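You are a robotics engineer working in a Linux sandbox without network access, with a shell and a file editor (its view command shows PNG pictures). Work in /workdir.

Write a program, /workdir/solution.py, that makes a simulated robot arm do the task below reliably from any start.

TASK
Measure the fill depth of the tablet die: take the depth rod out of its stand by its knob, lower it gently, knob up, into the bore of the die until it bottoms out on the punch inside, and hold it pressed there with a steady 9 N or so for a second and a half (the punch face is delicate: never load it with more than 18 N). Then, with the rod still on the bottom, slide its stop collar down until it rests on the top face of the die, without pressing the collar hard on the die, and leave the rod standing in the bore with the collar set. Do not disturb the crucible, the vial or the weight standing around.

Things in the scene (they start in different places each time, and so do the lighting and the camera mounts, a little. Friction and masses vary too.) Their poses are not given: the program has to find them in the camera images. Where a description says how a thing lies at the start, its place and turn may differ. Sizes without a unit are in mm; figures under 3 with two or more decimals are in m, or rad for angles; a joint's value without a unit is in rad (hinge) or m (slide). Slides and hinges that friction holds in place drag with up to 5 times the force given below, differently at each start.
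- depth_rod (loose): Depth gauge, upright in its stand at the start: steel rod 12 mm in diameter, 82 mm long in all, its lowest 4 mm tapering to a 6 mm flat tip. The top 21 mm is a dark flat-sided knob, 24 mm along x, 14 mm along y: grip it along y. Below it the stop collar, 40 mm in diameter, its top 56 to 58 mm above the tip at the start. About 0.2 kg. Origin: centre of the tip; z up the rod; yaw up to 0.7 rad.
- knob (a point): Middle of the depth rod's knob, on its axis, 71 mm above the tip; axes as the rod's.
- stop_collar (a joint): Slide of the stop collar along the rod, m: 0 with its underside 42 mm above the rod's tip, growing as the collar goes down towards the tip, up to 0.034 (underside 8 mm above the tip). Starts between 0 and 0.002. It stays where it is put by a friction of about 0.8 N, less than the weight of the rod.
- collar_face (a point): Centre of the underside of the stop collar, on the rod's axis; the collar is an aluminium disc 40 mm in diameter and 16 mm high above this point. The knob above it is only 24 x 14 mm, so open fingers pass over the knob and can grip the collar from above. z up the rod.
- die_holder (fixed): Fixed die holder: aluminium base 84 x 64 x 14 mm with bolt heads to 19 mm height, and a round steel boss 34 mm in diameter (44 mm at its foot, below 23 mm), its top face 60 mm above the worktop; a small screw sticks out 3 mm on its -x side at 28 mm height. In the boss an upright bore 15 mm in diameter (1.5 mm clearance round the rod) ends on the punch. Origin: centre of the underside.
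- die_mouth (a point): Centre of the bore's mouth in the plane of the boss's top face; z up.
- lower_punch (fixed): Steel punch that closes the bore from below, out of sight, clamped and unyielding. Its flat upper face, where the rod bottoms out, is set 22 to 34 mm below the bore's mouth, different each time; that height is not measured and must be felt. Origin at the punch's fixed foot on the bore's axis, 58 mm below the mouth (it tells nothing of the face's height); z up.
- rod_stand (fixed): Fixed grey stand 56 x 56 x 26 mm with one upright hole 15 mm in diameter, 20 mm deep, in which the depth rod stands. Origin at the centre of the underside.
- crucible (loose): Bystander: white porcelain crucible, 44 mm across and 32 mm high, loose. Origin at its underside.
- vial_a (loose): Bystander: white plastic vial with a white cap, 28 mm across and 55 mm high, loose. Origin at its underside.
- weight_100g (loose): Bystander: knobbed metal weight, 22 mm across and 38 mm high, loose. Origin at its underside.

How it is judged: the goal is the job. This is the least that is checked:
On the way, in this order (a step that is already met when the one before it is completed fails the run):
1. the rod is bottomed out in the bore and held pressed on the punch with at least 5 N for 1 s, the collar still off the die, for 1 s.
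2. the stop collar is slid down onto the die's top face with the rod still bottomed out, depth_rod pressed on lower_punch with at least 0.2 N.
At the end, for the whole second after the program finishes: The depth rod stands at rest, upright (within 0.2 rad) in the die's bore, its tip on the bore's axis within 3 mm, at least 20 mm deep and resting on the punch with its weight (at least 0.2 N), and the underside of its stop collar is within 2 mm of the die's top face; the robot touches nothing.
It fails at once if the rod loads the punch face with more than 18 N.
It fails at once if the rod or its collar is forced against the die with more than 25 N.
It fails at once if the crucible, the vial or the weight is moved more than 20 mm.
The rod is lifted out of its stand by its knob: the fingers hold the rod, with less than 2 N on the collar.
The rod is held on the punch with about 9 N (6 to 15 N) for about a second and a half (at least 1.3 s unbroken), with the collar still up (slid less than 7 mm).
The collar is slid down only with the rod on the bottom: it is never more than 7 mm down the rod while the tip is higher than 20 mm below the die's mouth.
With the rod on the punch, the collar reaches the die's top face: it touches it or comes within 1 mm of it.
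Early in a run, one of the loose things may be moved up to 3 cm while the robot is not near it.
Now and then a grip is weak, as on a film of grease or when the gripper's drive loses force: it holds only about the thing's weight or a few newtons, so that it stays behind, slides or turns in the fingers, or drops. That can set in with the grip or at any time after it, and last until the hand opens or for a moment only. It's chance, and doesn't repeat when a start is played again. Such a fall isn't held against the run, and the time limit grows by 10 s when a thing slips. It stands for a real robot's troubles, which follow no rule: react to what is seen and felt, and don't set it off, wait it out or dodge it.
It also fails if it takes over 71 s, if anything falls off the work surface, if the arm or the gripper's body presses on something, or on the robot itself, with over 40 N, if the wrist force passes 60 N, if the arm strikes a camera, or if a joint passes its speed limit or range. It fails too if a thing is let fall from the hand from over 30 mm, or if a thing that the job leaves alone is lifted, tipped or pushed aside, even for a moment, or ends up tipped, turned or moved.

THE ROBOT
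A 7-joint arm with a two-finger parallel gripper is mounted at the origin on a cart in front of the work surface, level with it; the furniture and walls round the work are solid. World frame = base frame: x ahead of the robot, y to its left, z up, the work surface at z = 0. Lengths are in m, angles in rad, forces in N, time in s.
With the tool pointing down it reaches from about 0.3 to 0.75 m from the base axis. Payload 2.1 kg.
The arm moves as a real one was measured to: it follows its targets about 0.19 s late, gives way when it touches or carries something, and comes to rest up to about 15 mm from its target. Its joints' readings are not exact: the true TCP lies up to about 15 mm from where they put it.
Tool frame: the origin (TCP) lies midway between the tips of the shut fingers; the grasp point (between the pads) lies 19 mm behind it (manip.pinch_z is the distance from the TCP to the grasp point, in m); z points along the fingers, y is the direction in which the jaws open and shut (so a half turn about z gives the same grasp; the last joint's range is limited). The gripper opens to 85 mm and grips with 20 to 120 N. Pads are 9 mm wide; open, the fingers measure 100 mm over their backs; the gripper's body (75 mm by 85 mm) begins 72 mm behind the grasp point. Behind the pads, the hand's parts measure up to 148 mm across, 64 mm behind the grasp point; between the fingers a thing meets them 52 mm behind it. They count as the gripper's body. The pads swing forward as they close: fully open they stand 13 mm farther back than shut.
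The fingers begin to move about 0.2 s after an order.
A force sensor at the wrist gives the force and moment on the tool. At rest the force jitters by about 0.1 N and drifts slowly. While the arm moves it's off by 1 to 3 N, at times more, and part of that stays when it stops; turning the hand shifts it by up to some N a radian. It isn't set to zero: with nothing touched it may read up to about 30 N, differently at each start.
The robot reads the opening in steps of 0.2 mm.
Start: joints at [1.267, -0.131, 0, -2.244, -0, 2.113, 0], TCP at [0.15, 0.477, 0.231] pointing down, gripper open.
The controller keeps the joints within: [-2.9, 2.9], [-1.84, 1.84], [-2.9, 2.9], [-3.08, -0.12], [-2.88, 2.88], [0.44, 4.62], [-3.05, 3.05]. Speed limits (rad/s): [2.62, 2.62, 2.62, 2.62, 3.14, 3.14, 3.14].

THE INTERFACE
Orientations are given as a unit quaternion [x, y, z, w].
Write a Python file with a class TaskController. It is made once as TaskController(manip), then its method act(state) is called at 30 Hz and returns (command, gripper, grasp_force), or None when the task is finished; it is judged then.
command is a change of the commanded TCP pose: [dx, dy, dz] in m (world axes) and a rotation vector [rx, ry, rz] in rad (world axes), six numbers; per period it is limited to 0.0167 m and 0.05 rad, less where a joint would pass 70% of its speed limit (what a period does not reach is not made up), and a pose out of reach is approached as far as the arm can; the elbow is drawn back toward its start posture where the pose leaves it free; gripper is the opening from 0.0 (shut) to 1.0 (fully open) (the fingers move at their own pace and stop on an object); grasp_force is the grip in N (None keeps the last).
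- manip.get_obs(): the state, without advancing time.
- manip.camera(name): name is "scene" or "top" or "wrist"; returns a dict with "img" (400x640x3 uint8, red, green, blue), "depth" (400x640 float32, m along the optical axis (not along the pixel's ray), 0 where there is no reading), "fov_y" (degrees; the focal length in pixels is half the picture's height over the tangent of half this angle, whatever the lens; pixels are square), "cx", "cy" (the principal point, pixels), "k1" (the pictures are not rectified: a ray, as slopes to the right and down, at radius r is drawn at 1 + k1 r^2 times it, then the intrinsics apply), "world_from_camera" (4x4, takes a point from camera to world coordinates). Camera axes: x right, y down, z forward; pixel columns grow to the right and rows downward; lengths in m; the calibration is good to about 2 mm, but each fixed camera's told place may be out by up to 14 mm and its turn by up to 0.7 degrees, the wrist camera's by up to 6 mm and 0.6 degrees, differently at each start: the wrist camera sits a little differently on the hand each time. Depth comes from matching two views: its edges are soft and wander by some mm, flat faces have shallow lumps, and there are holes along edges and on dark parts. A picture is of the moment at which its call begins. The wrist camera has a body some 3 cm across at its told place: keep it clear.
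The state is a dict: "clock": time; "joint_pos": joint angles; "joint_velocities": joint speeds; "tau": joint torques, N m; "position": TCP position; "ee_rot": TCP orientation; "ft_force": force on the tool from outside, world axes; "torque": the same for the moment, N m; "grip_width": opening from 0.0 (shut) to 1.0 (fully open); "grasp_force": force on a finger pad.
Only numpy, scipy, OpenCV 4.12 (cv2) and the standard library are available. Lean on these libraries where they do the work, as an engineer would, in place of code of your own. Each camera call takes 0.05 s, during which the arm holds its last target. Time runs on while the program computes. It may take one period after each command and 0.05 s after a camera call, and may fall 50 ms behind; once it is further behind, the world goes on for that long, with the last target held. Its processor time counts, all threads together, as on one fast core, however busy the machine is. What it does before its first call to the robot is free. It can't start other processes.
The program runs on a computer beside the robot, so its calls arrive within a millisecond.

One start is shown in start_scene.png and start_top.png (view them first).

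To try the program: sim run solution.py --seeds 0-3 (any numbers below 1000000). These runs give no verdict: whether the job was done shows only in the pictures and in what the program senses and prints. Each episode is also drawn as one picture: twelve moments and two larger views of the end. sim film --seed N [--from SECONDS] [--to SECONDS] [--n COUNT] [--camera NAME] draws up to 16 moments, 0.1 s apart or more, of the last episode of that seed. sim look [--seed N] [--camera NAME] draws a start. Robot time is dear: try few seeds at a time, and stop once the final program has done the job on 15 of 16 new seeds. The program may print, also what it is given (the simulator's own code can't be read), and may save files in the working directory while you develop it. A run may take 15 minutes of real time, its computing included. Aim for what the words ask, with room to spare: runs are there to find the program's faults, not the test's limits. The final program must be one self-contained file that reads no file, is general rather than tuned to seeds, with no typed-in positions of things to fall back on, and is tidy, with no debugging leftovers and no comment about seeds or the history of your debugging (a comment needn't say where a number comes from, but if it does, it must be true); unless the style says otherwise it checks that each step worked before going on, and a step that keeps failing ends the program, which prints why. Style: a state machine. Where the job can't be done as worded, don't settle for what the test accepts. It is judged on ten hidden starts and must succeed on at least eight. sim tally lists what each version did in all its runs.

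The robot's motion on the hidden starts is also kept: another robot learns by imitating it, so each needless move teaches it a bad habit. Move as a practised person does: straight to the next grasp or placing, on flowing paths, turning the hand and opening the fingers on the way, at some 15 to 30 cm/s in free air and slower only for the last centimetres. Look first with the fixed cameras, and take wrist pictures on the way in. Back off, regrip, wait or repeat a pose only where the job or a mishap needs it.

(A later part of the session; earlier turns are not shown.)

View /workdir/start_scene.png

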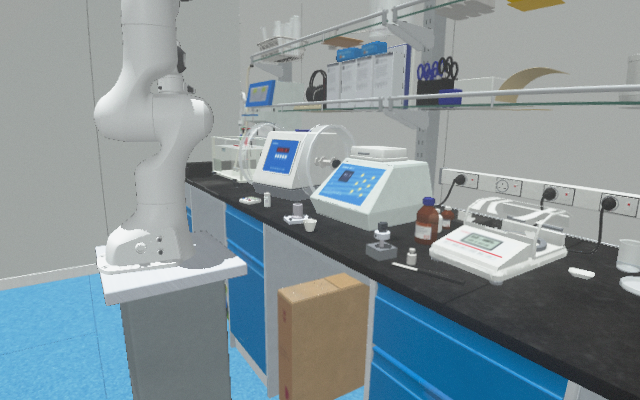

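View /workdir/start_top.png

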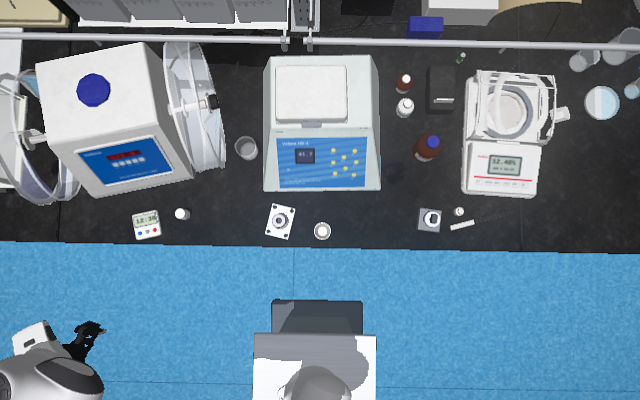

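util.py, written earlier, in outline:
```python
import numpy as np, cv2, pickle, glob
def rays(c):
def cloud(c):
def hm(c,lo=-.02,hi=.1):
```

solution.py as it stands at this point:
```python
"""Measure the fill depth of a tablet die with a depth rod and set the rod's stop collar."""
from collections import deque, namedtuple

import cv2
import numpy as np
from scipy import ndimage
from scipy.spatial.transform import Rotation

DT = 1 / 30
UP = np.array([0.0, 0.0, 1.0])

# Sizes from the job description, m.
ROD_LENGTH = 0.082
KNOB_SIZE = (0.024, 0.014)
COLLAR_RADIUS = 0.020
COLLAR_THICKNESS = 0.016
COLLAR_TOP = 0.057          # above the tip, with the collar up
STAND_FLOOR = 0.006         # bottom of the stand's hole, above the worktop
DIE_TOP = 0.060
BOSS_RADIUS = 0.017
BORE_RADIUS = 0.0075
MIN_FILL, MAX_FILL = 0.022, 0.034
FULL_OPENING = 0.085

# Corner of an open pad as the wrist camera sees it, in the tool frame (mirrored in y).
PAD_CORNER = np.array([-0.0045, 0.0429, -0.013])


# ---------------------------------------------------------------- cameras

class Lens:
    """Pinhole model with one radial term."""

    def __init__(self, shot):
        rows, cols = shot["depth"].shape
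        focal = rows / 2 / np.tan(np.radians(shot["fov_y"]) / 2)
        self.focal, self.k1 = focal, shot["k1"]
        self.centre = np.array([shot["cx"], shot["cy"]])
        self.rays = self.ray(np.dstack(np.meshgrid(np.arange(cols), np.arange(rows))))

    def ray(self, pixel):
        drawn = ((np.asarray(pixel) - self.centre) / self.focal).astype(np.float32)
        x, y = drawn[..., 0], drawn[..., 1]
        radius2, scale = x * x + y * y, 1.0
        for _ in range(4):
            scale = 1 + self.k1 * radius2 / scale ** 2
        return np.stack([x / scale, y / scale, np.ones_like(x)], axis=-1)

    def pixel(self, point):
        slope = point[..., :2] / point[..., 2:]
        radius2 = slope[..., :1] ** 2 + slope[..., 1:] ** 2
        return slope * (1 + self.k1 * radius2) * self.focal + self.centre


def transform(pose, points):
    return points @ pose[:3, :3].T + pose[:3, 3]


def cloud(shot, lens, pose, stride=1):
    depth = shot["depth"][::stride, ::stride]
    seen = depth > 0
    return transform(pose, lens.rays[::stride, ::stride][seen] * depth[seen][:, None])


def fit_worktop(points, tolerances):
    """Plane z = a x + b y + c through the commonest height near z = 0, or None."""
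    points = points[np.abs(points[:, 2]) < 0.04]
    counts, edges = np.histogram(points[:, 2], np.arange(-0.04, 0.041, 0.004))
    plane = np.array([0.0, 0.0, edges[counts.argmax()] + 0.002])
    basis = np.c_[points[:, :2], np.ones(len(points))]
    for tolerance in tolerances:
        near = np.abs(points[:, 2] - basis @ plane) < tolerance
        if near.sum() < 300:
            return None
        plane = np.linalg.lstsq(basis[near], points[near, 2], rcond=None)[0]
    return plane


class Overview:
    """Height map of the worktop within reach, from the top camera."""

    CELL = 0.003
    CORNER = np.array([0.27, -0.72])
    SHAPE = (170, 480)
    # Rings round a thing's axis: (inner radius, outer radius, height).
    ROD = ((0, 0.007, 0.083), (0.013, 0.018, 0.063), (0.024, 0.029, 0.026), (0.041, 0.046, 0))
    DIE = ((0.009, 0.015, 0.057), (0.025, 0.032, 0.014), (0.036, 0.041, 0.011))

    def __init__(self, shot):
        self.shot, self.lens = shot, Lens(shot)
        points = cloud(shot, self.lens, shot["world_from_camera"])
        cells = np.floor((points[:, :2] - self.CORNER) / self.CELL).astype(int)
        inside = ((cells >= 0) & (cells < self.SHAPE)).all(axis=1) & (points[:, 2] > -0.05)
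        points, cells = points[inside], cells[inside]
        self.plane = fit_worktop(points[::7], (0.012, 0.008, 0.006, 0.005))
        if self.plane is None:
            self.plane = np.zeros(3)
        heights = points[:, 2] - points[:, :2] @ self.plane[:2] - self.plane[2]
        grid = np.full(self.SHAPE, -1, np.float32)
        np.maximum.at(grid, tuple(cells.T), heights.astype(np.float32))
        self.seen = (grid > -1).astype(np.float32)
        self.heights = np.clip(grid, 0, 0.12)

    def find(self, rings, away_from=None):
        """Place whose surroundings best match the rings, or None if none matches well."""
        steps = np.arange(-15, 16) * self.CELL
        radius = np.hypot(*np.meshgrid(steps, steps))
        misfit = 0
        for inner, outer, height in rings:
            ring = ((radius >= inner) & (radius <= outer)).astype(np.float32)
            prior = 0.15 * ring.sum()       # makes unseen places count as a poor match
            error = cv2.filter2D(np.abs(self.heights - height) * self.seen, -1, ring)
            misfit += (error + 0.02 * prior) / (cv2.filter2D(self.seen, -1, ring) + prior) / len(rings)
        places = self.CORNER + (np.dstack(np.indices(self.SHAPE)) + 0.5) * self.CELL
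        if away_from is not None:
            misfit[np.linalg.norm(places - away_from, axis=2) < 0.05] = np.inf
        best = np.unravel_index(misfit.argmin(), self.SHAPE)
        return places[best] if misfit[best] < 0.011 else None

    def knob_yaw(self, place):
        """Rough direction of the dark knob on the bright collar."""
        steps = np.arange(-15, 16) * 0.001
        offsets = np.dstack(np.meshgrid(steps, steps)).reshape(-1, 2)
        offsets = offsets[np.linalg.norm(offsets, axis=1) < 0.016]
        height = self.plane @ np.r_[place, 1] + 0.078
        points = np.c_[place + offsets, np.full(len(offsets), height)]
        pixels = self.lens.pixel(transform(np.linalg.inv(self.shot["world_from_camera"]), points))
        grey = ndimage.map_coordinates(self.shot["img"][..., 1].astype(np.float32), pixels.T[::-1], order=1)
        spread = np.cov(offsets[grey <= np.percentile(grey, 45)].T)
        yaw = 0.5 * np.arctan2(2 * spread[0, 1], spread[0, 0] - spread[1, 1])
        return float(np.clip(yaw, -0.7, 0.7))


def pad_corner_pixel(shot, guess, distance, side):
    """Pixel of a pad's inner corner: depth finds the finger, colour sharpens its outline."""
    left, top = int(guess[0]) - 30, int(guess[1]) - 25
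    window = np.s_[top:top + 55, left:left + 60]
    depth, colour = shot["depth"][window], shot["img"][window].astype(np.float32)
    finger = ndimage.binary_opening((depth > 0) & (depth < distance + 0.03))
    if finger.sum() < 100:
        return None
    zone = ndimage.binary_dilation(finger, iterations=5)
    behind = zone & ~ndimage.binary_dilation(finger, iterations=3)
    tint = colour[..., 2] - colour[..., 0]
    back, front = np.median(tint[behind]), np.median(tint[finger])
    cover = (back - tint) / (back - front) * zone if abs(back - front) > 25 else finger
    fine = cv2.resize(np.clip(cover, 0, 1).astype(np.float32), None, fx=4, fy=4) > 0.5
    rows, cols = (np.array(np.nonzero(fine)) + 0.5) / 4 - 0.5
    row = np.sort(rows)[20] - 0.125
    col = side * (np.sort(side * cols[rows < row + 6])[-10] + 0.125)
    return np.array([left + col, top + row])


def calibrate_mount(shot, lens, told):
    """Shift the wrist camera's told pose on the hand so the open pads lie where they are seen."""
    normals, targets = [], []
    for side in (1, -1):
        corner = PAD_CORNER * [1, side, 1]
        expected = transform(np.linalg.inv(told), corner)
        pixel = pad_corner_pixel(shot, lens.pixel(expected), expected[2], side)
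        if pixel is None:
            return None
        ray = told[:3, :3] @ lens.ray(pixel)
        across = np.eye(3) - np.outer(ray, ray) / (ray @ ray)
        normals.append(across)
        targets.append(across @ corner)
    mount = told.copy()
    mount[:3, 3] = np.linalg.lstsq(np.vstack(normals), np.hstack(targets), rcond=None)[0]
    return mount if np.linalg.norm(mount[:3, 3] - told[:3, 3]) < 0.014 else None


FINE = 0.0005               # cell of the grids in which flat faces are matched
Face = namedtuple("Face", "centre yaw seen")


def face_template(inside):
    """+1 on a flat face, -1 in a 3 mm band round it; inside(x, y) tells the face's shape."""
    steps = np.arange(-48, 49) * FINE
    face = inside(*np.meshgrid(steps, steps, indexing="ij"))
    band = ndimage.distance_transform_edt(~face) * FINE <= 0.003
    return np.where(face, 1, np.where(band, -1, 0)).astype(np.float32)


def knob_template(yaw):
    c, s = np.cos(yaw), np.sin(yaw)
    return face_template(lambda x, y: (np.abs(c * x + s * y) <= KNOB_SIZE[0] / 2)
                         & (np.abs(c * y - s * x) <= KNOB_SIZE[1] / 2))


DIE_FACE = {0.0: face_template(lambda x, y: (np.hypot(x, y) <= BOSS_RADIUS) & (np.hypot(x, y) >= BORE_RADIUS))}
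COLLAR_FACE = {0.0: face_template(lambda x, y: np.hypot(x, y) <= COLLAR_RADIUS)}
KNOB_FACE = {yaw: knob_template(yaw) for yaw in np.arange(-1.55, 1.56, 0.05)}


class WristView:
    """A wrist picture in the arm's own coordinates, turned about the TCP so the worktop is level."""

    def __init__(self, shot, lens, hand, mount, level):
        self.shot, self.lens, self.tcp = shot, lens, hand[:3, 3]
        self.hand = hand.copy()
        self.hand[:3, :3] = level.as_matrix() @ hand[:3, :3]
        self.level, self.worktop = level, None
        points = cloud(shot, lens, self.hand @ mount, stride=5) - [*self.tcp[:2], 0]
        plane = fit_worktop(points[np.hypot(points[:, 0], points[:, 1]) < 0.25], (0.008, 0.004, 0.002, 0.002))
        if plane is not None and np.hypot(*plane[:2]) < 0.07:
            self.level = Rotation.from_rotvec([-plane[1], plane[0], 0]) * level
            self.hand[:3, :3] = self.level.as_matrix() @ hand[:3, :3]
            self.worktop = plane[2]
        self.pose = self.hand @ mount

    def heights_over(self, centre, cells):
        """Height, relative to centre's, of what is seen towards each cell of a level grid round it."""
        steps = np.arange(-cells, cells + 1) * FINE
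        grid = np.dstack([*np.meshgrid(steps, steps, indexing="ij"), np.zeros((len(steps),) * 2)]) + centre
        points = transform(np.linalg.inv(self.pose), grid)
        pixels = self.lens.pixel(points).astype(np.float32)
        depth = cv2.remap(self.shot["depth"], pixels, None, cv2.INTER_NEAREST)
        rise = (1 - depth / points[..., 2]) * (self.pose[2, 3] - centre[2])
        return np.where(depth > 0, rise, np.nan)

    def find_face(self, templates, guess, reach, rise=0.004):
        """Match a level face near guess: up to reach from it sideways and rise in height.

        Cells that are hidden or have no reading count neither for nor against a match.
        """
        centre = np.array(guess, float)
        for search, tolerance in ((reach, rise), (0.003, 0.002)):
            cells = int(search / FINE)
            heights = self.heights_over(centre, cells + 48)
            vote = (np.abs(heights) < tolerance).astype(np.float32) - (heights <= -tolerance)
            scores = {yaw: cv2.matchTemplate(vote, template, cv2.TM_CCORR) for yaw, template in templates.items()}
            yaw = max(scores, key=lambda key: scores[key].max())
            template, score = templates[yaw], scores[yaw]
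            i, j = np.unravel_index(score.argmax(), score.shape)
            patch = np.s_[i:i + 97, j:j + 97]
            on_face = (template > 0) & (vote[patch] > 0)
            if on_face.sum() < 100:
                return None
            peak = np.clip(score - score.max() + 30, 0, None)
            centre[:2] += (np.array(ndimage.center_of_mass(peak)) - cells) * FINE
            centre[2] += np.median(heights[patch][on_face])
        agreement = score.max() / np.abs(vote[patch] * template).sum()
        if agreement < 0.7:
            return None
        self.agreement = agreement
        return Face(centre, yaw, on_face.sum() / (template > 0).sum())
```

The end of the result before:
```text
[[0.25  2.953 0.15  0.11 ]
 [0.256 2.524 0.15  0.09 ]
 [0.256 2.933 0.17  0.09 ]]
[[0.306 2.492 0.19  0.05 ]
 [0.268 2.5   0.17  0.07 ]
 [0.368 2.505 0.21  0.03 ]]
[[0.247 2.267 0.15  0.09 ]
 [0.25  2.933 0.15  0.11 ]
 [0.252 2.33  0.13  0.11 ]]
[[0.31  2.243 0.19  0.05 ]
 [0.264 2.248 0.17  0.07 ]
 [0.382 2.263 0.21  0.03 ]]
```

```bash
cd /workdir; python3 - <<'E'
s=open('solution.py').read()
s=s.replace("from collections import deque, namedtuple\n","from collections import deque, namedtuple\n")
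s=s.replace("return float(np.clip(yaw, -0.7, 0.7))","return float(np.clip(yaw, -1.0, 1.0))")
a=s.index("DIE_FACE = {");b=s.index("class WristView")
s=s[:a]+'''DIE_FACE = {0.0: face_template(lambda x, y: (np.hypot(x, y) <= BOSS_RADIUS) & (np.hypot(x, y) >= BORE_RADIUS))}
COLLAR_FACE = {0.0: face_template(lambda x, y: np.hypot(x, y) <= COLLAR_RADIUS)}
KNOB_FACE = {yaw: knob_template(yaw) for yaw in np.arange(-1.55, 1.56, 0.05)}


'''+s[b:]
a=s.index("    def find_face")
s=s[:a]+'''    def find_face(self, templates, guess, reach, rise=0.004):
        """Match a level face near guess: up to reach from it sideways and rise in height.

        Cells that are hidden or have no reading count neither for nor against a match.
        """
        centre = np.array(guess, float)
        if transform(np.linalg.inv(self.pose), centre)[2] < 0.12:
            return None
        yaws = list(templates)[::4]
        for search, tolerance in ((reach, rise), (0.003, 0.002)):
            cells = int(search / FINE)
            heights = self.heights_over(centre, cells + 48)
            vote = (np.abs(heights) < tolerance).astype(np.float32) - (heights <= -tolerance)
            scores = {yaw: cv2.matchTemplate(vote, templates[yaw], cv2.TM_CCORR) for yaw in yaws}
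            yaw = max(scores, key=lambda key: scores[key].max())
            yaws = [other for other in templates if abs(other - yaw) < 0.16]
            template, score = templates[yaw], scores[yaw]
            i, j = np.unravel_index(score.argmax(), score.shape)
            patch = np.s_[i:i + len(template), j:j + len(template)]
            on_face = (template > 0) & (vote[patch] > 0)
            if on_face.sum() < 100:
                return None
            peak = np.clip(score - score.max() + 30, 0, None)
            centre[:2] += (np.array(ndimage.center_of_mass(peak)) - cells) * FINE
            centre[2] += np.median(heights[patch][on_face])
        if score.max() < 0.55 * np.abs(vote[patch] * template).sum():
            return None
        return Face(centre, yaw, on_face.sum() / (template > 0).sum())

    def find_collar(self, guess, reach):
        """The collar's top face, at a height known only to a centimetre or so."""
        steps = np.arange(-40, 41) * FINE
        radius = np.hypot(*np.meshgrid(steps, steps))
        rim = self.heights_over(guess, 40)[(radius > 0.013) & (radius < 0.019)]
        counts, edges = np.histogram(rim[np.isfinite(rim)], np.arange(-0.016, 0.0121, 0.001))
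        rise = edges[np.convolve(counts, [1, 2, 1], "same").argmax()] + 0.0005
        face = self.find_face(COLLAR_FACE, guess + rise * UP, reach, 0.0025)
        return face if face is not None and face.seen > 0.15 else None


# ---------------------------------------------------------------- arm

def pose_of(state):
    pose = np.eye(4)
    pose[:3, :3] = Rotation.from_quat(state["ee_rot"]).as_matrix()
    pose[:3, 3] = state["position"]
    return pose


def pointing_down(yaw):
    return Rotation.from_euler("xz", [np.pi, yaw])


def limited(vector, length):
    return vector * min(1.0, length / (np.linalg.norm(vector) + 1e-12))


def closing_velocity(gap, speed, braking, gain=8.0):
    """Velocity that closes a gap at up to the given speed and brakes smoothly into it."""
    distance = np.linalg.norm(gap) + 1e-12
    knee = braking / gain
    return gap / distance * min(speed, np.sqrt(2 * braking * distance + knee ** 2) - knee)


class Arm:
    """Moves a smooth reference (x, y, z, yaw) and trims the command until the real arm follows it."""

    DELAY, LAG = 0.15, 0.09     # the arm follows its command as a dead time and a first-order lag
    TRIM_GAIN = 2.5

    def __init__(self, state):
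        pose = pose_of(state)
        self.ref = np.r_[pose[:3, 3], np.arctan2(pose[1, 0], pose[0, 0])]
        self.expected = self.ref.copy()
        self.velocity, self.wanted = np.zeros(4), np.zeros(4)
        self.trim, self.turn_trim = np.zeros(3), np.zeros(3)
        self.level = Rotation.identity()    # from the hand's orientation as read to its true one
        self.trims_height = True
        self.sent_position, self.sent_turn = pose[:3, 3].copy(), Rotation.from_quat(state["ee_rot"])
        self.clock = state["clock"]
        self.history = deque([np.r_[self.clock, self.ref]], maxlen=12)
        self.sense(state)

    def sense(self, state):
        self.dt = float(np.clip(state["clock"] - self.clock, DT, 0.12))
        self.clock = state["clock"]
        self.position = np.array(state["position"])
        self.turn = self.level * Rotation.from_quat(state["ee_rot"])
        past = np.array(self.history)
        delayed = np.array([np.interp(self.clock - self.DELAY, past[:, 0], column) for column in past.T[1:]])
        self.expected += (delayed - self.expected) * self.dt / (self.LAG + self.dt)
        self.wanted = np.zeros(4)

    @property
    def heading_for(self):
        """Where the TCP will be once it has caught up with the reference."""
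        return self.position + (self.ref - self.expected)[:3]

    def glide(self, place, speed, via=None):
        gap = place[:2] - self.ref[:2]
        if via is not None:
            gap = via * np.linalg.norm(gap)
        self.wanted[:2] = closing_velocity(gap, speed, 0.5)

    def climb(self, height, speed):
        self.trims_height = True
        self.wanted[2] = closing_velocity(height - self.ref[2], speed, 0.5)

    def sink(self, speed):
        self.trims_height = False
        self.wanted[2] = -speed

    def spin(self, yaw, rate=1.1):
        self.wanted[3] = closing_velocity(yaw - self.ref[3], rate, 2.0)

    def settle_height(self):
        """Put the reference's height where the arm is, leaving the command as it is."""
        self.trim[2] += self.ref[2] - self.position[2]
        self.ref[2] = self.expected[2] = self.position[2]
        self.velocity[2] = 0.0
        for entry in self.history:
            entry[3] = self.position[2]

    def lean(self, speed):
        """Press harder (or less hard) on what the hand rests on."""
        self.trims_height = False
        self.trim[2] -= speed * self.dt

    def command(self):
        change = self.wanted - self.velocity
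        self.velocity += np.r_[limited(change[:2], 0.8 * self.dt), limited(change[2], 0.9 * self.dt),
                               limited(change[3], 3.0 * self.dt)]
        self.ref += self.velocity * self.dt
        self.history.append(np.r_[self.clock, self.ref])

        gain = self.TRIM_GAIN * self.dt / (1 + (np.linalg.norm((self.ref - self.expected)[:3]) / 0.035) ** 2)
        self.trim += gain * limited(self.expected[:3] - self.position, 0.008) * [1, 1, self.trims_height]
        self.trim[:2] = limited(self.trim[:2], 0.02)
        turn_error = (pointing_down(self.expected[3]) * self.turn.inv()).as_rotvec()
        self.turn_trim = limited(self.turn_trim + gain * limited(turn_error, 0.03), 0.06)

        target_turn = Rotation.from_rotvec(self.turn_trim) * self.level.inv() * pointing_down(self.ref[3])
        move = limited(self.ref[:3] + self.trim - self.sent_position, 0.014)
        turn = limited((target_turn * self.sent_turn.inv()).as_rotvec(), 0.045)
        self.sent_position += move
        self.sent_turn = Rotation.from_rotvec(turn) * self.sent_turn
        return np.r_[move, turn]


def heading_round_base(here, goal, keep_out=0.39):
    """Direction that skirts the robot's base, or None where the straight line already does."""
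    gap, radius = goal - here, np.linalg.norm(here)
    nearest = here + gap * np.clip(-(here @ gap) / (gap @ gap + 1e-12), 0, 1)
    if np.linalg.norm(nearest) >= min(keep_out, radius, np.linalg.norm(goal)) - 1e-4:
        return None
    side = np.sign(here[0] * goal[1] - here[1] * goal[0])
    angle = np.arctan2(here[1], here[0]) + side * (np.pi - np.arcsin(min(keep_out / radius, 1.0)))
    return np.array([np.cos(angle), np.sin(angle)])


# ---------------------------------------------------------------- the job

GRIP_FORCE = 60.0
GRIP_DEPTH = 0.018          # of the fingertips below the knob's top
WIDE, NARROW = 0.044, 0.024     # openings: to pass over the knob, and to push on the collar beside it
TRAVEL_SPEED = 0.28
CARRY_HEIGHT = 0.090        # of the rod's tip over the worktop
PRESS_FORCE, PRESS_TIME = 9.0, 1.5
ROD_WEIGHT = 2.0
TIME_LIMIT, SLIP_ALLOWANCE = 69.0, 10.0


class JobFailed(Exception):
    pass


class TaskController:
    """State machine: each state is a method that steers the arm for a period and may name the next state.

    survey > approach > grip > lift > carry > insert > press > ease > release > set_collar > withdraw
    """

    def __init__(self, manip):
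        self.manip = manip
        self.state, self.entered, self.fresh = self.survey, 0.0, True
        self.arm = None
        self.opening = FULL_OPENING
        self.tries = {}
        self.time_limit = TIME_LIMIT
        self.last_picture = -1.0
        self.worktop = 0.0
        self.knob, self.knob_yaw, self.knob_seen = None, 0.0, False     # centre of the knob's top
        self.collar_drop = ROD_LENGTH - COLLAR_TOP                      # from there to the collar's top
        self.mouth, self.mouth_seen = None, False
        self.rod_in_die = False
        self.recent = deque(maxlen=30)      # clock, TCP height, opening, force

    def act(self, state):
        self.obs = state
        try:
            if self.arm is None:
                self.start()
            self.view = self.take_picture() if self.picture_due() else None
            self.sense()
            if self.arm.clock > self.time_limit:
                raise JobFailed("out of time")
            while (following := self.state()) is not None:
                if following == self.finished:
                    return None
                self.state, self.entered, self.fresh = following, self.arm.clock, True
            self.fresh = False
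        except JobFailed as failure:
            print(f"Stopped in '{self.state.__name__}': {failure}.")
            return None
        return self.arm.command(), self.opening / FULL_OPENING, GRIP_FORCE

    # ------------------------------------------------------------ sensing

    def start(self):
        self.arm = Arm(self.obs)
        shot = self.manip.camera("wrist")
        self.lens = Lens(shot)
        self.told_mount = np.linalg.inv(pose_of(self.obs)) @ shot["world_from_camera"]
        self.mount = calibrate_mount(shot, self.lens, self.told_mount)
        while self.mount is None:
            self.count_try("finding the fingertips in the wrist picture")
            self.mount = calibrate_mount(self.manip.camera("wrist"), self.lens, self.told_mount)

    def sense(self):
        self.arm.sense(self.obs)
        self.width = self.obs["grip_width"] * FULL_OPENING
        self.recent.append(np.r_[self.arm.clock, self.arm.position[2], self.width, self.obs["ft_force"]])
        self.force = self.past(0.04)[:, 3:].mean(axis=0)

    def past(self, seconds):
        samples = np.array(self.recent)
        return samples[samples[:, 0] >= self.arm.clock - seconds]

    def picture_due(self):
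        period = {self.approach: 0.3, self.lift: 0.2, self.carry: 0.3, self.insert: 0.45,
                  self.inspect: 0.1}.get(self.state)
        if self.state == self.approach and np.linalg.norm(self.knob[:2] - self.arm.position[:2]) > 0.3:
            return False
        return period is not None and self.obs["clock"] - self.last_picture >= period

    def take_picture(self):
        self.last_picture = self.obs["clock"]
        shot = self.manip.camera("wrist")
        hand = shot["world_from_camera"] @ np.linalg.inv(self.told_mount)
        view = WristView(shot, self.lens, hand, self.mount, self.arm.level)
        self.obs = self.manip.get_obs()
        if view.worktop is None:
            return None
        self.arm.level, self.worktop = view.level, view.worktop
        return view

    def track_knob(self):
        if self.rod_in_die:
            collar = self.view.find_collar(self.knob - self.collar_drop * UP, 0.012)
        else:
            guess = [*self.knob[:2], self.worktop + STAND_FLOOR + COLLAR_TOP]
            collar = self.view.find_face(COLLAR_FACE, guess, 0.012 if self.knob_seen else 0.05)
        if collar is None or collar.seen < 0.25:
            return
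        knob = self.view.find_face(KNOB_FACE, collar.centre + self.collar_drop * UP, 0.005)
        if knob is None or knob.seen < 0.5:
            return
        share = 0.6 if self.knob_seen else 1.0
        top = np.r_[(knob.centre[:2] + collar.centre[:2]) / 2, knob.centre[2]]
        self.knob += share * (top - self.knob)
        self.knob_yaw += share * (knob.yaw - self.knob_yaw)
        self.collar_drop += share * (knob.centre[2] - collar.centre[2] - self.collar_drop)
        self.knob_seen = True

    def track_mouth(self):
        guess = [*self.mouth[:2], self.worktop + DIE_TOP]
        face = self.view.find_face(DIE_FACE, guess, 0.012 if self.mouth_seen else 0.05)
        if face is not None and face.seen > (0.3 if self.mouth_seen else 0.5):
            self.mouth += (min(face.seen, 0.8) if self.mouth_seen else 1.0) * (face.centre - self.mouth)
            self.mouth_seen = True

    def track_held_rod(self):
        """Update the collar's place in the hand; False once two pictures in a row miss it."""
        collar = self.view.find_collar(transform(self.view.hand, self.held_collar), 0.006)
        if collar is None:
            self.misses += 1
            return self.misses < 2
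        seen = transform(np.linalg.inv(self.view.hand), collar.centre)
        self.held_collar += [0.5, 0.5, 1.0] * (seen - self.held_collar)
        self.misses = 0
        return True

    @property
    def tip_offset(self):
        """From the TCP to the held rod's tip, in world axes."""
        return self.arm.turn.apply(self.held_collar + (ROD_LENGTH - self.collar_drop) * self.held_axis)

    @property
    def tip_depth(self):
        """Of the held rod's tip below the die's mouth."""
        return self.mouth[2] - self.arm.position[2] - self.tip_offset[2]

    @property
    def slid(self):
        """How far the rod has slid out of the fingers since the grip (negative: into them)."""
        return self.held_collar[2] - self.gap_at_grip

    @property
    def load(self):
        return self.force - self.tare

    @property
    def elapsed(self):
        return self.arm.clock - self.entered

    def count_try(self, what, most=4):
        self.tries[what] = self.tries.get(what, 0) + 1
        if self.tries[what] > most:
            raise JobFailed(f"{what} keeps failing")

    def within(self, seconds, complaint):
        if self.elapsed > seconds:
            raise JobFailed(complaint)

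    def yield_sideways(self):
        """Keep the hand over the bore, but let the bore's wall shift where that is."""
        push = self.load[:2]
        self.station += 0.002 * (push - limited(push, 1.0)) * self.arm.dt
        self.arm.glide(self.station, 0.03)

    # ------------------------------------------------------------ states

    def survey(self):
        overview = Overview(self.manip.camera("top"))
        rod = overview.find(Overview.ROD)
        die = overview.find(Overview.DIE, away_from=rod)
        if rod is None or die is None:
            self.count_try("finding the rod and the die with the top camera")
            return None
        self.knob, self.knob_yaw = np.r_[rod, STAND_FLOOR + ROD_LENGTH], overview.knob_yaw(rod)
        self.mouth = np.r_[die, DIE_TOP]
        return self.approach

    def approach(self):
        """Swing to the knob and sink over it as the hand comes into line."""
        arm = self.arm
        self.opening = WIDE
        if self.view:
            self.track_knob()
            if not self.rod_in_die:
                self.track_mouth()
        self.within(10.0, "the hand did not reach the knob" if self.knob_seen else "the knob is not in sight")
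        goal = self.knob - GRIP_DEPTH * UP
        off_line = np.linalg.norm(goal[:2] - arm.heading_for[:2]) + 0.03 * abs(self.knob_yaw - arm.ref[3])
        rise = np.interp(off_line, [0.005, 0.014, 0.06, 0.45], [0.0, 0.034, 0.065, 0.155])
        arm.glide(goal, TRAVEL_SPEED, heading_round_base(arm.ref[:2], goal[:2]))
        arm.climb(goal[2] + (rise if self.knob_seen else max(rise, 0.065)), 0.15)
        arm.spin(self.knob_yaw)
        gap = goal - arm.position
        slack = 0.0012 if self.elapsed < 6.0 else 0.002
        if self.knob_seen and np.linalg.norm(gap[:2]) < slack and -0.003 < gap[2] < 0.002:
            return self.grip

    def grip(self):
        arm = self.arm
        self.opening = 0.0
        if self.width > 0.02:
            arm.glide(self.knob, 0.03)
            arm.climb(self.knob[2] - GRIP_DEPTH, 0.03)
        if self.elapsed < 0.4 or np.ptp(self.past(0.1)[:, 2]) > 0.0003 or self.width > WIDE - 0.004:
            self.within(2.0, "the fingers did not close")
            return None
        if abs(self.width - KNOB_SIZE[1]) > 0.003:
            print(f"The fingers closed to {self.width * 1e3:.1f} mm, not on the knob's flats.")
            return self.let_go
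        to_hand = arm.turn.inv()
        self.held_collar = to_hand.apply(self.knob - self.collar_drop * UP - arm.position) * [1, 0, 1]
        self.held_axis = to_hand.apply(-UP) * [1, 0, 1]
        self.gap_at_grip, self.misses = self.held_collar[2], 0
        self.station, self.grip_height = arm.position[:2].copy(), arm.position[2]
        return self.insert if self.rod_in_die else self.lift

    def let_go(self):
        """Open the hand where it is, to take the knob again."""
        if self.fresh:
            self.count_try("gripping the knob")
            self.arm.settle_height()
            self.arm.trim[2] = np.clip(self.arm.trim[2], -0.002, 0.004)
            self.knob_seen = False
        self.opening = WIDE
        self.within(2.0, "the fingers did not open")
        if self.width > WIDE - 0.01:
            return self.approach

    def lift(self):
        """Draw the rod straight up out of its stand."""
        arm = self.arm
        if self.view and (not self.track_held_rod() or self.slid > 0.004 or self.misses):
            self.note_slip("at the stand")
            return self.put_back
        self.within(4.0, "the rod did not come out of its stand")
        risen = arm.position[2] - self.grip_height
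        arm.glide(self.station, 0.03)
        arm.climb(self.worktop + CARRY_HEIGHT - self.tip_offset[2], 0.07 if risen < 0.004 else 0.15)
        if risen - self.slid > 0.024:
            return self.carry

    def note_slip(self, where):
        print(f"The rod slipped in the fingers {where}.")
        self.time_limit = TIME_LIMIT + SLIP_ALLOWANCE

    def put_back(self):
        """Lower a slipping rod back into its stand."""
        arm = self.arm
        height = self.grip_height + (np.clip(self.slid, 0.0, GRIP_DEPTH) if not self.misses else 0.0)
        arm.glide(self.station, 0.03)
        arm.climb(height, 0.08)
        if self.misses or self.elapsed > 2.0 or (self.elapsed > 0.3 and arm.position[2] < height + 0.003):
            return self.let_go

    def carry(self):
        """Bring the rod's tip over the bore and down to its mouth."""
        arm = self.arm
        if self.fresh:
            self.tare = self.force.copy()
            # The held collar hides what lies ahead of the hand, so the die is kept abeam or behind.
            to_die = self.mouth[:2] - arm.position[:2]
            abeam = np.arctan2(-to_die[0] * np.sign(to_die[1]), abs(to_die[1]))
            hidden = np.linalg.norm(to_die) > 0.05 and to_die @ [np.cos(arm.ref[3]), np.sin(arm.ref[3])] > 0
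            self.carry_yaw = np.clip(abeam, -0.7, 0.7) if hidden else arm.ref[3]
        if self.view:
            if not self.track_held_rod():
                self.note_slip("and is gone")
                raise JobFailed("the rod was dropped")
            self.track_mouth()
        self.within(10.0, "the rod did not reach the bore" if self.mouth_seen else "the die is not in sight")
        self.tare += (self.force - self.tare) * arm.dt / 0.35
        goal = self.mouth - self.tip_offset
        off_line = np.linalg.norm(goal[:2] - arm.heading_for[:2]) if self.mouth_seen else np.inf
        rise = np.interp(off_line, [0.002, 0.008, 0.04], [0.003, 0.014, CARRY_HEIGHT - DIE_TOP])
        arm.glide(goal, TRAVEL_SPEED)
        arm.climb(goal[2] + rise, 0.15)
        arm.spin(self.carry_yaw, 0.8)
        slack = 0.0012 if self.elapsed < 5.0 else 0.0025
        if max(off_line, np.linalg.norm(goal[:2] - arm.position[:2])) < slack and self.tip_depth > -0.010:
            self.station = goal[:2]
            return self.insert

    def insert(self):
        """Lower the rod down the bore until it is felt to bottom out."""
        arm = self.arm
        if self.fresh:
            self.last_free = arm.clock
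        if self.view and not self.track_held_rod():
            self.note_slip("over the die")
            return self.regrip_in_die()
        depth, load = self.tip_depth, self.load[2]
        near_bottom = depth > MIN_FILL - 0.004
        if near_bottom and self.slid < -0.003:
            self.note_slip("in the bore")
            return self.regrip_in_die()
        if near_bottom and load > 2.2:
            return self.press
        if depth > MAX_FILL + 0.006:
            raise JobFailed("no bottom was felt in the bore")
        self.within(10.0, "the rod did not bottom out")
        if load < 3.0:
            self.last_free = arm.clock
        elif arm.clock - self.last_free > 1.0 or load > 12.0:
            return self.back_off
        if not near_bottom and abs(load) < 1.5:
            self.tare[2] += load * arm.dt / 0.6
        if depth < 0.002 and np.linalg.norm(self.load) < 1.5:
            self.station = (self.mouth - self.tip_offset)[:2]
        self.yield_sideways()
        arm.sink(np.interp(depth, [0.012, 0.018], [0.018, 0.010]) * np.clip((6.0 - load) / 4.0, 0.0, 1.0))

    def back_off(self):
        """The tip is caught at the mouth: rise until the die shows again and aim afresh."""
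        if self.fresh:
            print("The rod's tip caught on the die.")
            self.count_try("entering the bore")
            self.arm.settle_height()
            self.arm.trim[2] = 0.0
        self.arm.climb(self.mouth[2] + 0.04 - self.tip_offset[2], 0.1)
        self.within(3.0, "the rod is stuck in the die")
        if self.tip_depth < -0.03:
            return self.carry

    def regrip_in_die(self):
        self.rod_in_die = True
        tip = self.arm.position + self.tip_offset
        self.knob = np.r_[self.mouth[:2], min(tip[2], self.mouth[2] - MIN_FILL) + ROD_LENGTH]
        self.knob_yaw = self.arm.ref[3]
        return self.let_go

    def press(self):
        """Hold the rod on the punch with a steady force."""
        arm = self.arm
        if self.fresh:
            arm.settle_height()
            self.bottom, self.pressed = arm.position[2], []
        load = self.load[2]
        if self.bottom - arm.position[2] > 0.0025:
            return self.check_grip
        self.within(8.0, "the force on the punch did not steady")
        if abs(load - PRESS_FORCE) < (2.5 if self.pressed else 1.0):
            self.pressed.append((arm.clock, load))
        else:
            self.pressed = []
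        self.yield_sideways()
        arm.lean(np.clip(0.005 * (PRESS_FORCE - load), -0.04, 0.018))
        if self.pressed and arm.clock - self.pressed[0][0] >= PRESS_TIME:
            loads = np.array(self.pressed)[:, 1]
            print(f"Pressed on the punch with {loads.min():.1f} to {loads.max():.1f} N for {PRESS_TIME} s, "
                  f"{self.tip_depth * 1e3:.1f} mm deep.")
            return self.ease

    def check_grip(self):
        """The hand sank under load: either the rod slides in the fingers or this was not the bottom."""
        self.arm.settle_height()
        self.arm.trim[2] = 0.0
        self.view = self.take_picture()
        if self.view and self.track_held_rod() and self.slid > -0.0015:
            self.count_try("bottoming out")
            return self.insert
        self.note_slip("while pressing")
        return self.regrip_in_die()

    def ease(self):
        """Take the pressure off, so that the arm does not spring when the fingers open."""
        excess = self.load[2] - ROD_WEIGHT
        self.yield_sideways()
        self.arm.lean(-np.clip(0.008 * excess, 0.008, 0.035))
        self.within(3.0, "the load on the punch did not ease")
        if excess < 1.5:
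            return self.release

    def release(self):
        """Open just enough to clear the knob; the fingertips stay over the collar."""
        if self.fresh:
            self.rod_in_die = True
            self.knob = self.arm.position + self.tip_offset + ROD_LENGTH * UP
            self.station = self.mouth[:2].copy()
        self.opening = NARROW
        self.within(2.0, "the fingers did not open")
        if self.width > NARROW - 0.003:
            self.tare[2] += ROD_WEIGHT
            return self.set_collar

    def set_collar(self):
        """Push the collar down with the fingertips until the die stops it."""
        arm = self.arm
        if self.fresh:
            self.drag = []
        self.opening = NARROW
        to_go = arm.position[2] - self.mouth[2] - COLLAR_THICKNESS
        load = self.past(0.1)[:, 5].mean() - self.tare[2]
        sinking = np.ptp(self.past(0.25)[:, 1]) > 0.0003
        if sinking and 0.001 < to_go < 0.005:
            self.drag.append(load)
        seated_load = min(np.median(self.drag) + 2.5, 7.0) if self.drag and to_go < 0.002 else 7.5
        if (load > seated_load and not sinking) or load > 10.0:
            return self.withdraw
        if to_go < -0.006:
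            raise JobFailed("the fingers missed the collar")
        self.within(10.0, "the collar did not reach the die")
        arm.glide(self.station, 0.02)
        arm.sink(np.interp(to_go, [0.002, 0.009], [0.006, 0.018]))

    def withdraw(self):
        arm = self.arm
        if self.fresh:
            arm.settle_height()
            arm.trim[2] = max(arm.trim[2], -0.002)
        self.opening = WIDE
        clear = self.knob[2] + 0.035
        arm.glide(self.station, 0.02)
        arm.climb(clear, 0.15)
        self.within(4.0, "the hand did not come clear of the rod")
        if arm.position[2] > clear - 0.008:
            return self.inspect

    def inspect(self):
        """Read the collar's height and the fill depth from a wrist picture."""
        self.within(2.0, "the rod cannot be seen in the die")
        if not self.view:
            return None
        die_top = self.worktop + DIE_TOP
        collar = self.view.find_collar(np.r_[self.mouth[:2], die_top + COLLAR_THICKNESS], 0.008)
        knob = self.view.find_face(KNOB_FACE, self.knob, 0.01)
        if collar is None or knob is None:
            return None
        gap = collar.centre[2] - COLLAR_THICKNESS - die_top
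        if gap > 0.001:
            print(f"The collar is still {gap * 1e3:.1f} mm above the die.")
            self.count_try("setting the collar", most=2)
            self.station = (collar.centre[:2] + knob.centre[:2]) / 2
            self.knob_yaw = knob.yaw
            return self.return_to_collar
        depth = die_top + ROD_LENGTH - knob.centre[2]
        print(f"Collar set (gap to the die {gap * 1e3:+.1f} mm); fill depth {depth * 1e3:.1f} mm.")
        return self.finished

    def return_to_collar(self):
        arm = self.arm
        self.opening = NARROW
        in_line = np.linalg.norm(self.station - arm.position[:2]) < 0.002 and abs(self.knob_yaw - arm.ref[3]) < 0.05
        arm.glide(self.station, 0.05)
        arm.spin(self.knob_yaw)
        arm.climb(self.knob[2] + (-0.012 if in_line or arm.position[2] < self.knob[2] else 0.01), 0.06)
        self.within(5.0, "the hand did not get back over the collar")
        if arm.position[2] < self.knob[2] - 0.008:
            return self.set_collar

    def finished(self):
        """End state."""
'''
open('solution.py','w').write(s)
E
cat > wrap.py <<'E'

import pickle, time
Base=TaskController
class Cam:
    def __init__(s,m,o): s.m=m;s.o=o
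    def get_obs(s): return s.m.get_obs()
    def camera(s,n):
        c=s.m.camera(n); s.o.pics.append((n,s.o.state.__name__,s.o.obs,c)); return c
class TaskController(Base):
    def __init__(s,m):
        s.pics=[];s.log=[];s.prev=None;s.tr=[];Base.__init__(s,Cam(m,s))
    def act(s,st):
        r=None
        try:
            r=Base.act(s,st)
        finally:
            a=s.arm;n=s.state.__name__
            if n!=s.prev: s.tr.append('%s@%.2f'%(n,a.clock));s.prev=n
            g=lambda k,d=np.full(3,np.nan):np.array(getattr(s,k,d),float).copy()
            s.log.append(dict(s.obs,state=n,ref=a.ref.copy(),exp=a.expected.copy(),cmd=a.sent_position.copy(),trim=a.trim.copy(),turn=a.turn.as_quat(),tare=g('tare'),knob=g('knob'),mouth=g('mouth'),hc=g('held_collar'),ha=g('held_axis'),station=g('station',[np.nan]*2),wt=s.worktop,ky=s.knob_yaw,cd=s.collar_drop,op=s.opening))
            if r is None:
                print(' '.join(s.tr)); fn='data/run_%d.pkl'%(time.time_ns()//10**6%10**8);print(fn)
                pickle.dump(dict(log=s.log,pics=s.pics,mount=s.mount,told=s.told_mount),open(fn,'wb'))
        return r
E
cat > go.sh <<'E'
cat solution.py wrap.py > dev.py; sim run dev.py --seeds $1
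E
cat > pl.py <<'E'
import sys
from util import *
from scipy.spatial.transform import Rotation as R
d=pickle.load(open(sys.argv[1],'rb'));L=d['log'];t0=float(sys.argv[3]) if len(sys.argv)>3 else 0
L=[l for l in L if l['clock']>=t0];g=lambda k:np.array([l[k] for l in L])
t=g('clock');p=g('position');F=g('ft_force');ta=g('tare');ta0=np.where(np.isnan(ta),F[np.isnan(ta[:,0])][-1] if np.isnan(ta[0,0]) else 0,ta)
Rt=R.from_quat(g('turn'));st=g('state')
tip=p+Rt.apply(np.nan_to_num(g('hc')+(0.082-g('cd'))[:,None]*g('ha')))
err=np.where(np.isin(st,['approach','grip','lift'])[:,None],p-g('knob'),np.where(np.isin(st,['carry','insert','press','ease'])[:,None],tip,p)-g('mouth'))[:,:2]
v=np.gradient(p,t,axis=0)
plot(t,[('xy err to target mm',np.clip(err*1e3,-8,8)),('z meas,cmd',np.c_[p[:,2],g('cmd')[:,2]]*1e3),('vel',np.c_[v,np.linalg.norm(v,axis=1)]*1e3),('tilt',Rt.apply([0,0,1])[:,:2]),('load',F-ta0),('held collar',np.nan_to_num(g('hc'))*1e3),('grip mm, force',np.c_[g('grip_width')*85,g('grasp_force')])],sys.argv[2],Hh=200)
E
sh go.sh 0-1
```

```text
seed 0: stopped at 16.92 s: the program stopped with an error, or used up its computing time (16.92 s, 0.05 s of it while the program computed)
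  peaks (forces smoothed over 0.04 s; joint_speed as a share of its limit): {'wrist_N': 3.46, 'joint_speed': 0.23}
  printed:
    Traceback (most recent call last):
      File "/workdir/dev.py", line 860, in act
        pickle.dump(dict(log=s.log,pics=s.pics,mount=s.mount,told=s.told_mount),open(fn,'wb'))
        ~~~~~~~~~~~^^^^^^^^^^^^^^^^^^^^^^^^^^^^^^^^^^^^^^^^^^^^^^^^^^^^^^^^^^^^^^^^^^^^^^^^^^^
    OSError: [Errno 27] File too large
    The fingers closed to 10.9 mm, not on the knob's flats.
    The fingers closed to 10.9 mm, not on the knob's flats.
    The fingers closed to 10.9 mm, not on the knob's flats.
    Stopped in 'approach': the knob is not in sight.
    approach@0.00 grip@3.53 let_go@4.10 approach@4.47 grip@4.55 let_go@5.08 approach@5.45 grip@5.98 let_go@6.52 approach@6.88
    data/run_22064787.pkl
seed 1: stopped at 16.35 s: the program stopped with an error, or used up its computing time (16.35 s, 0.07 s of it while the program computed)
  peaks (forces smoothed over 0.04 s; joint_speed as a share of its limit): {'wrist_N': 2.78, 'joint_speed': 0.23}
  printed:
    Traceback (most recent call last):
      File "/workdir/dev.py", line 860, in act
        pickle.dump(dict(log=s.log,pics=s.pics,mount=s.mount,told=s.told_mount),open(fn,'wb'))
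        ~~~~~~~~~~~^^^^^^^^^^^^^^^^^^^^^^^^^^^^^^^^^^^^^^^^^^^^^^^^^^^^^^^^^^^^^^^^^^^^^^^^^^^
    OSError: [Errno 27] File too large
    The fingers closed to 10.9 mm, not on the knob's flats.
    The fingers closed to 10.9 mm, not on the knob's flats.
    Stopped in 'approach': the knob is not in sight.
    approach@0.00 grip@3.22 let_go@3.78 approach@4.15 grip@5.42 let_go@5.95 approach@6.32
    data/run_22066772.pkl
seed 0 drawn, picture: /workdir/pics/film_8_0.png
seed 1 drawn, picture: /workdir/pics/film_8_1.png
2 run
```

```bash
cd /workdir; ls -la data/run*; rm data/run*; sim film --seed 0 --from 3.3 --to 7.0 --n 12 --camera wrist
```

View /workdir/pics/film_8_0.png

```text
-rw-r--r-- 1 agent agent 67108864 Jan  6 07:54 data/run_22064787.pkl
-rw-r--r-- 1 agent agent 67108864 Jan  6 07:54 data/run_22066772.pkl
picture: /workdir/pics/part_0_0.png
```

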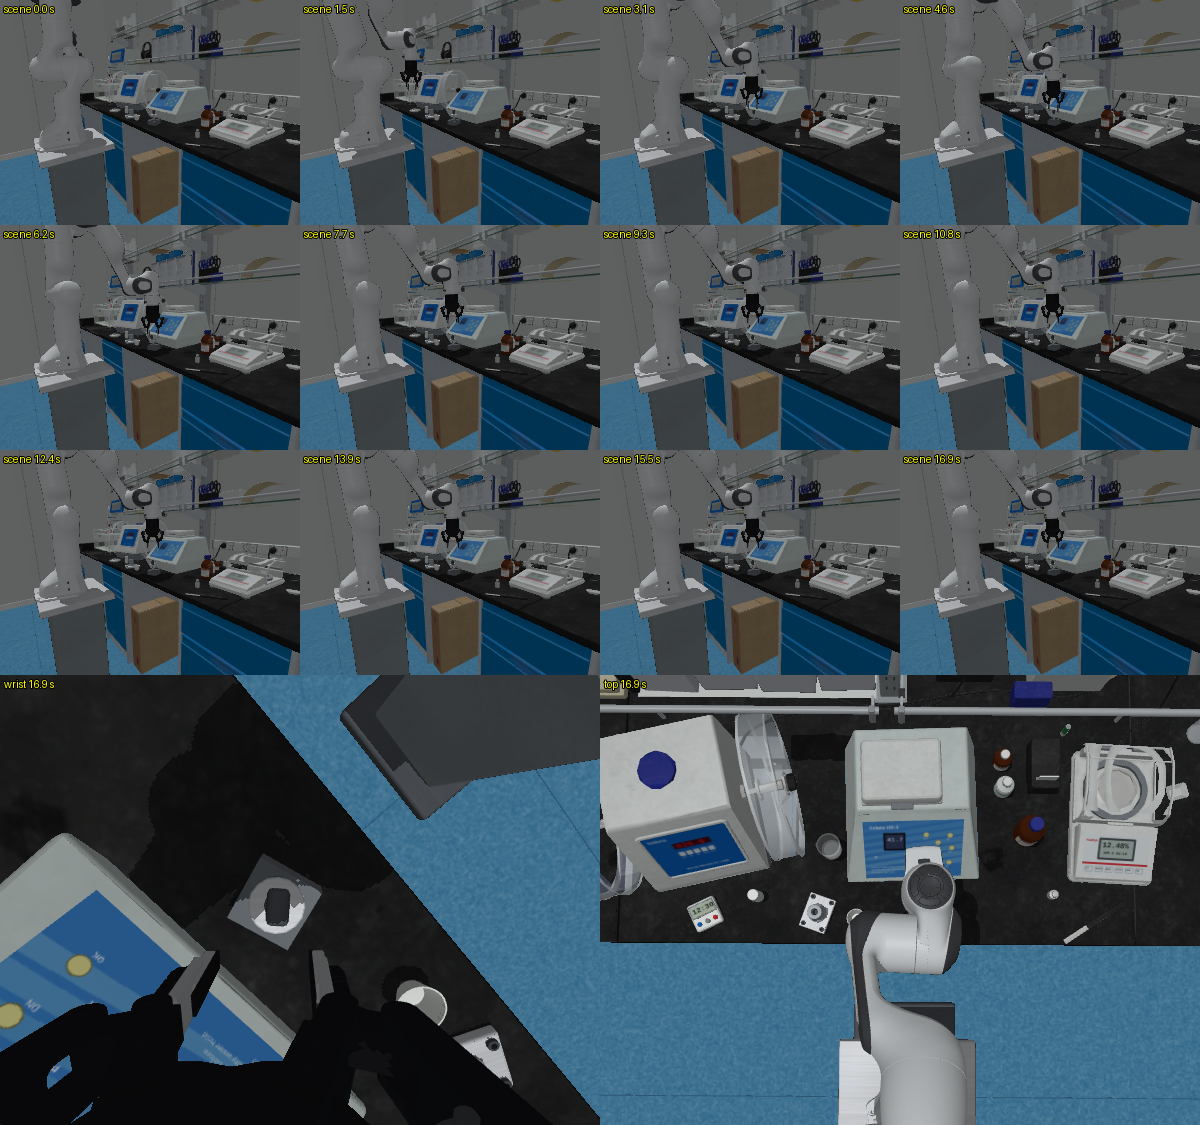

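View /workdir/pics/part_0_0.png

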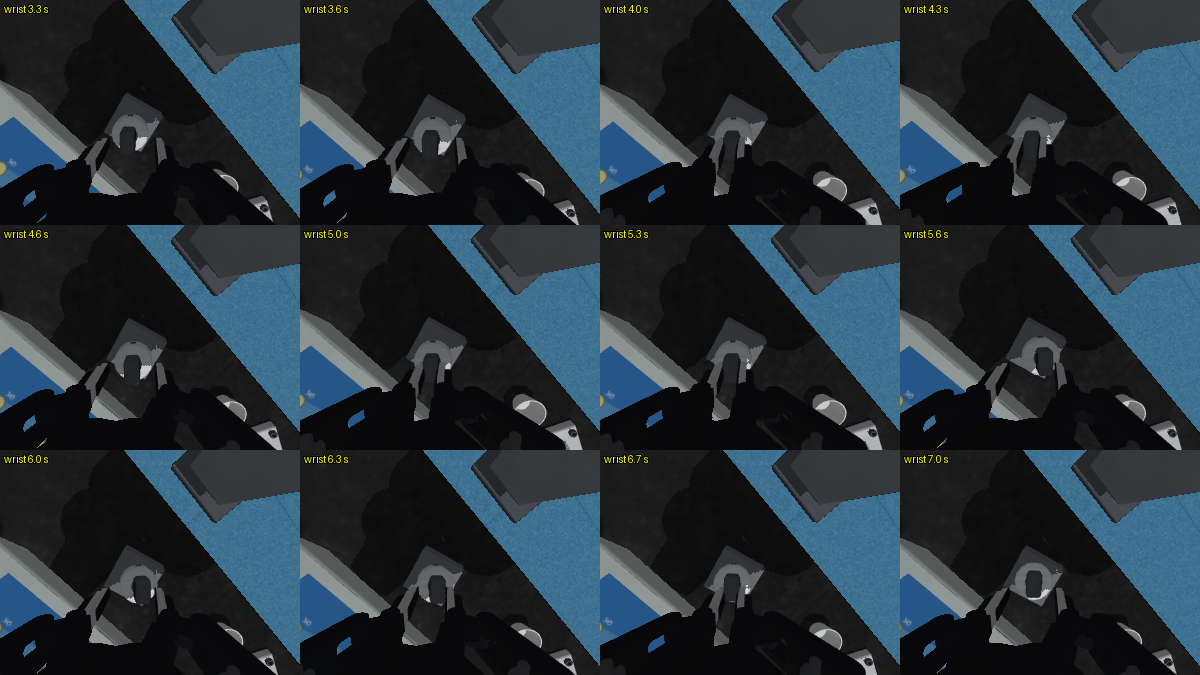

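```bash
cd /workdir; python3 - <<'E'
s=open('solution.py').read()
def rep(a,b,n=1):
    global s
    assert s.count(a)==n,(a,s.count(a))
    s=s.replace(a,b)
rep('"centre yaw seen"','"centre yaw normal seen"')
a=s.index("    def heights_over");b=s.index("    def find_collar")
s=s[:a]+'''    def heights_over(self, centre, cells, normal=UP):
        """Height above a plane of what is seen towards each cell of a grid on that plane."""
        steps = np.arange(-cells, cells + 1) * FINE
        x, y = np.meshgrid(steps, steps, indexing="ij")
        grid = np.dstack([x, y, -(normal[0] * x + normal[1] * y) / normal[2]]) + centre
        points = transform(np.linalg.inv(self.pose), grid)
        pixels = self.lens.pixel(points).astype(np.float32)
        depth = cv2.remap(self.shot["depth"], pixels, None, cv2.INTER_NEAREST)
        rise = (1 - depth / points[..., 2]) * ((self.pose[:3, 3] - centre) @ normal)
        return np.where(depth > 0, rise, np.nan)

    def find_face(self, templates, guess, reach, rise=0.004, normal=UP, may_lean=False):
        """Match a flat face near guess: up to reach from it sideways and rise in height.

        Cells that are hidden or have no reading count neither for nor against a match.
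        """
        centre = np.array(guess, float)
        if transform(np.linalg.inv(self.pose), centre)[2] < 0.12:
            return None
        yaws = list(templates)[::4]
        for search, tolerance in ((reach, rise), (0.003, 0.002)):
            cells = int(search / FINE)
            heights = self.heights_over(centre, cells + 48, normal)
            vote = (np.abs(heights) < tolerance).astype(np.float32) - (heights <= -tolerance)
            scores = {yaw: cv2.matchTemplate(vote, templates[yaw], cv2.TM_CCORR) for yaw in yaws}
            yaw = max(scores, key=lambda key: scores[key].max())
            yaws = [other for other in templates if abs(other - yaw) < 0.16]
            template, score = templates[yaw], scores[yaw]
            i, j = np.unravel_index(score.argmax(), score.shape)
            patch = np.s_[i:i + len(template), j:j + len(template)]
            on_face = (template > 0) & (vote[patch] > 0)
            core = ndimage.binary_erosion(on_face, iterations=2)
            if core.sum() < 50:
                return None
            peak = np.clip(score - score.max() + 30, 0, None)
            shift = (np.array(ndimage.center_of_mass(peak)) - cells) * FINE
            slope, height = fit_slope(heights[patch], core) if may_lean else (0, np.median(heights[patch][core]))
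            centre += [*shift, height - shift @ normal[:2] / normal[2]]
            normal = np.r_[normal[:2] / normal[2] - slope, 1.0]
            normal /= np.linalg.norm(normal)
        if score.max() < 0.55 * np.abs(vote[patch] * template).sum():
            return None
        return Face(centre, yaw, normal, on_face.sum() / (template > 0).sum())

'''+s[b:]
rep('''class WristView:''','''def fit_slope(heights, cells):
    """Slope and central height of the plane through the chosen cells, outliers dropped."""
    basis = np.c_[(np.argwhere(cells) - len(cells) // 2) * FINE, np.ones(cells.sum())]
    values = heights[cells]
    keep = np.ones(len(values), bool)
    for _ in range(3):
        plane = np.linalg.lstsq(basis[keep], values[keep], rcond=None)[0]
        misfit = np.abs(values - basis @ plane)
        keep = misfit <= np.percentile(misfit, 80)
    return plane[:2], plane[2]


class WristView:''')
rep("guess + rise * UP, reach, 0.0025)","guess + rise * UP, reach, 0.0035, may_lean=True)")
rep("guess, 0.012 if self.knob_seen else 0.05)","guess, 0.015 if self.knob_seen else 0.05, 0.005, may_lean=True)")
rep("collar.centre + self.collar_drop * UP, 0.005)","collar.centre + self.collar_drop * collar.normal, 0.005, normal=collar.normal)")
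rep("GRIP_FORCE = 60.0","GRIP_FORCE = 40.0")
rep("if abs(self.width - KNOB_SIZE[1]) > 0.003:","if not KNOB_SIZE[1] - 0.005 < self.width < KNOB_SIZE[1] + 0.002:     # the pads give a little")
open('solution.py','w').write(s)
s=open('wrap.py').read()
rep("s.o.obs,c))","s.o.obs,dict(c,depth=(np.clip(c['depth'],0,3)*2e4).astype(np.uint16),img=c['img'][::1] if len(s.o.pics)<2 else cv2.imencode('.jpg',c['img'])[1])))")
open('wrap.py','w').write(s)
E
cat >> util.py <<'E'
def load(f):
    d=pickle.load(open(f,'rb'))
    for p in d['pics']:
        c=p[3];c['depth']=c['depth'].astype(np.float32)/2e4
        if c['img'].ndim<3: c['img']=cv2.imdecode(c['img'],1)
    return d
E
sh go.sh 0-1
```

```text
seed 0: ran (28.65 s, 0.12 s of it while the program computed)
  peaks (forces smoothed over 0.04 s; joint_speed as a share of its limit): {'wrist_N': 9.52, 'joint_speed': 0.47}
  printed:
    Pressed on the punch with 8.0 to 10.8 N for 1.5 s, 24.4 mm deep.
    The collar is still 2.2 mm above the die.
    The collar is still 2.1 mm above the die.
    The collar is still 2.1 mm above the die.
    Stopped in 'inspect': setting the collar keeps failing.
    approach@0.00 grip@3.50 lift@4.03 carry@4.77 insert@8.32 press@10.77 ease@12.93 release@13.30 set_collar@13.60 withdraw@16.20 inspect@17.10 return_to_collar@17.18 set_collar@19.08 withdraw@21.45 inspect@22.32 return_to_collar@22.40 set_collar@23.80 withdraw@26.30 inspect@27.20
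    data/run_22181998.pkl
seed 1: ran (19.6 s, 0.13 s of it while the program computed)
  peaks (forces smoothed over 0.04 s; joint_speed as a share of its limit): {'wrist_N': 8.56, 'joint_speed': 0.48}
  printed:
    Pressed on the punch with 8.0 to 10.7 N for 1.5 s, 30.6 mm deep.
    Collar set (gap to the die +0.1 mm); fill depth 30.1 mm.
    approach@0.00 grip@3.13 lift@3.67 carry@4.40 insert@8.65 press@11.83 ease@14.00 release@14.43 set_collar@14.73 withdraw@17.27 inspect@18.13
    data/run_22168260.pkl
seed 0 drawn, picture: /workdir/pics/film_10_0.png
seed 1 drawn, picture: /workdir/pics/film_10_1.png
2 run
```

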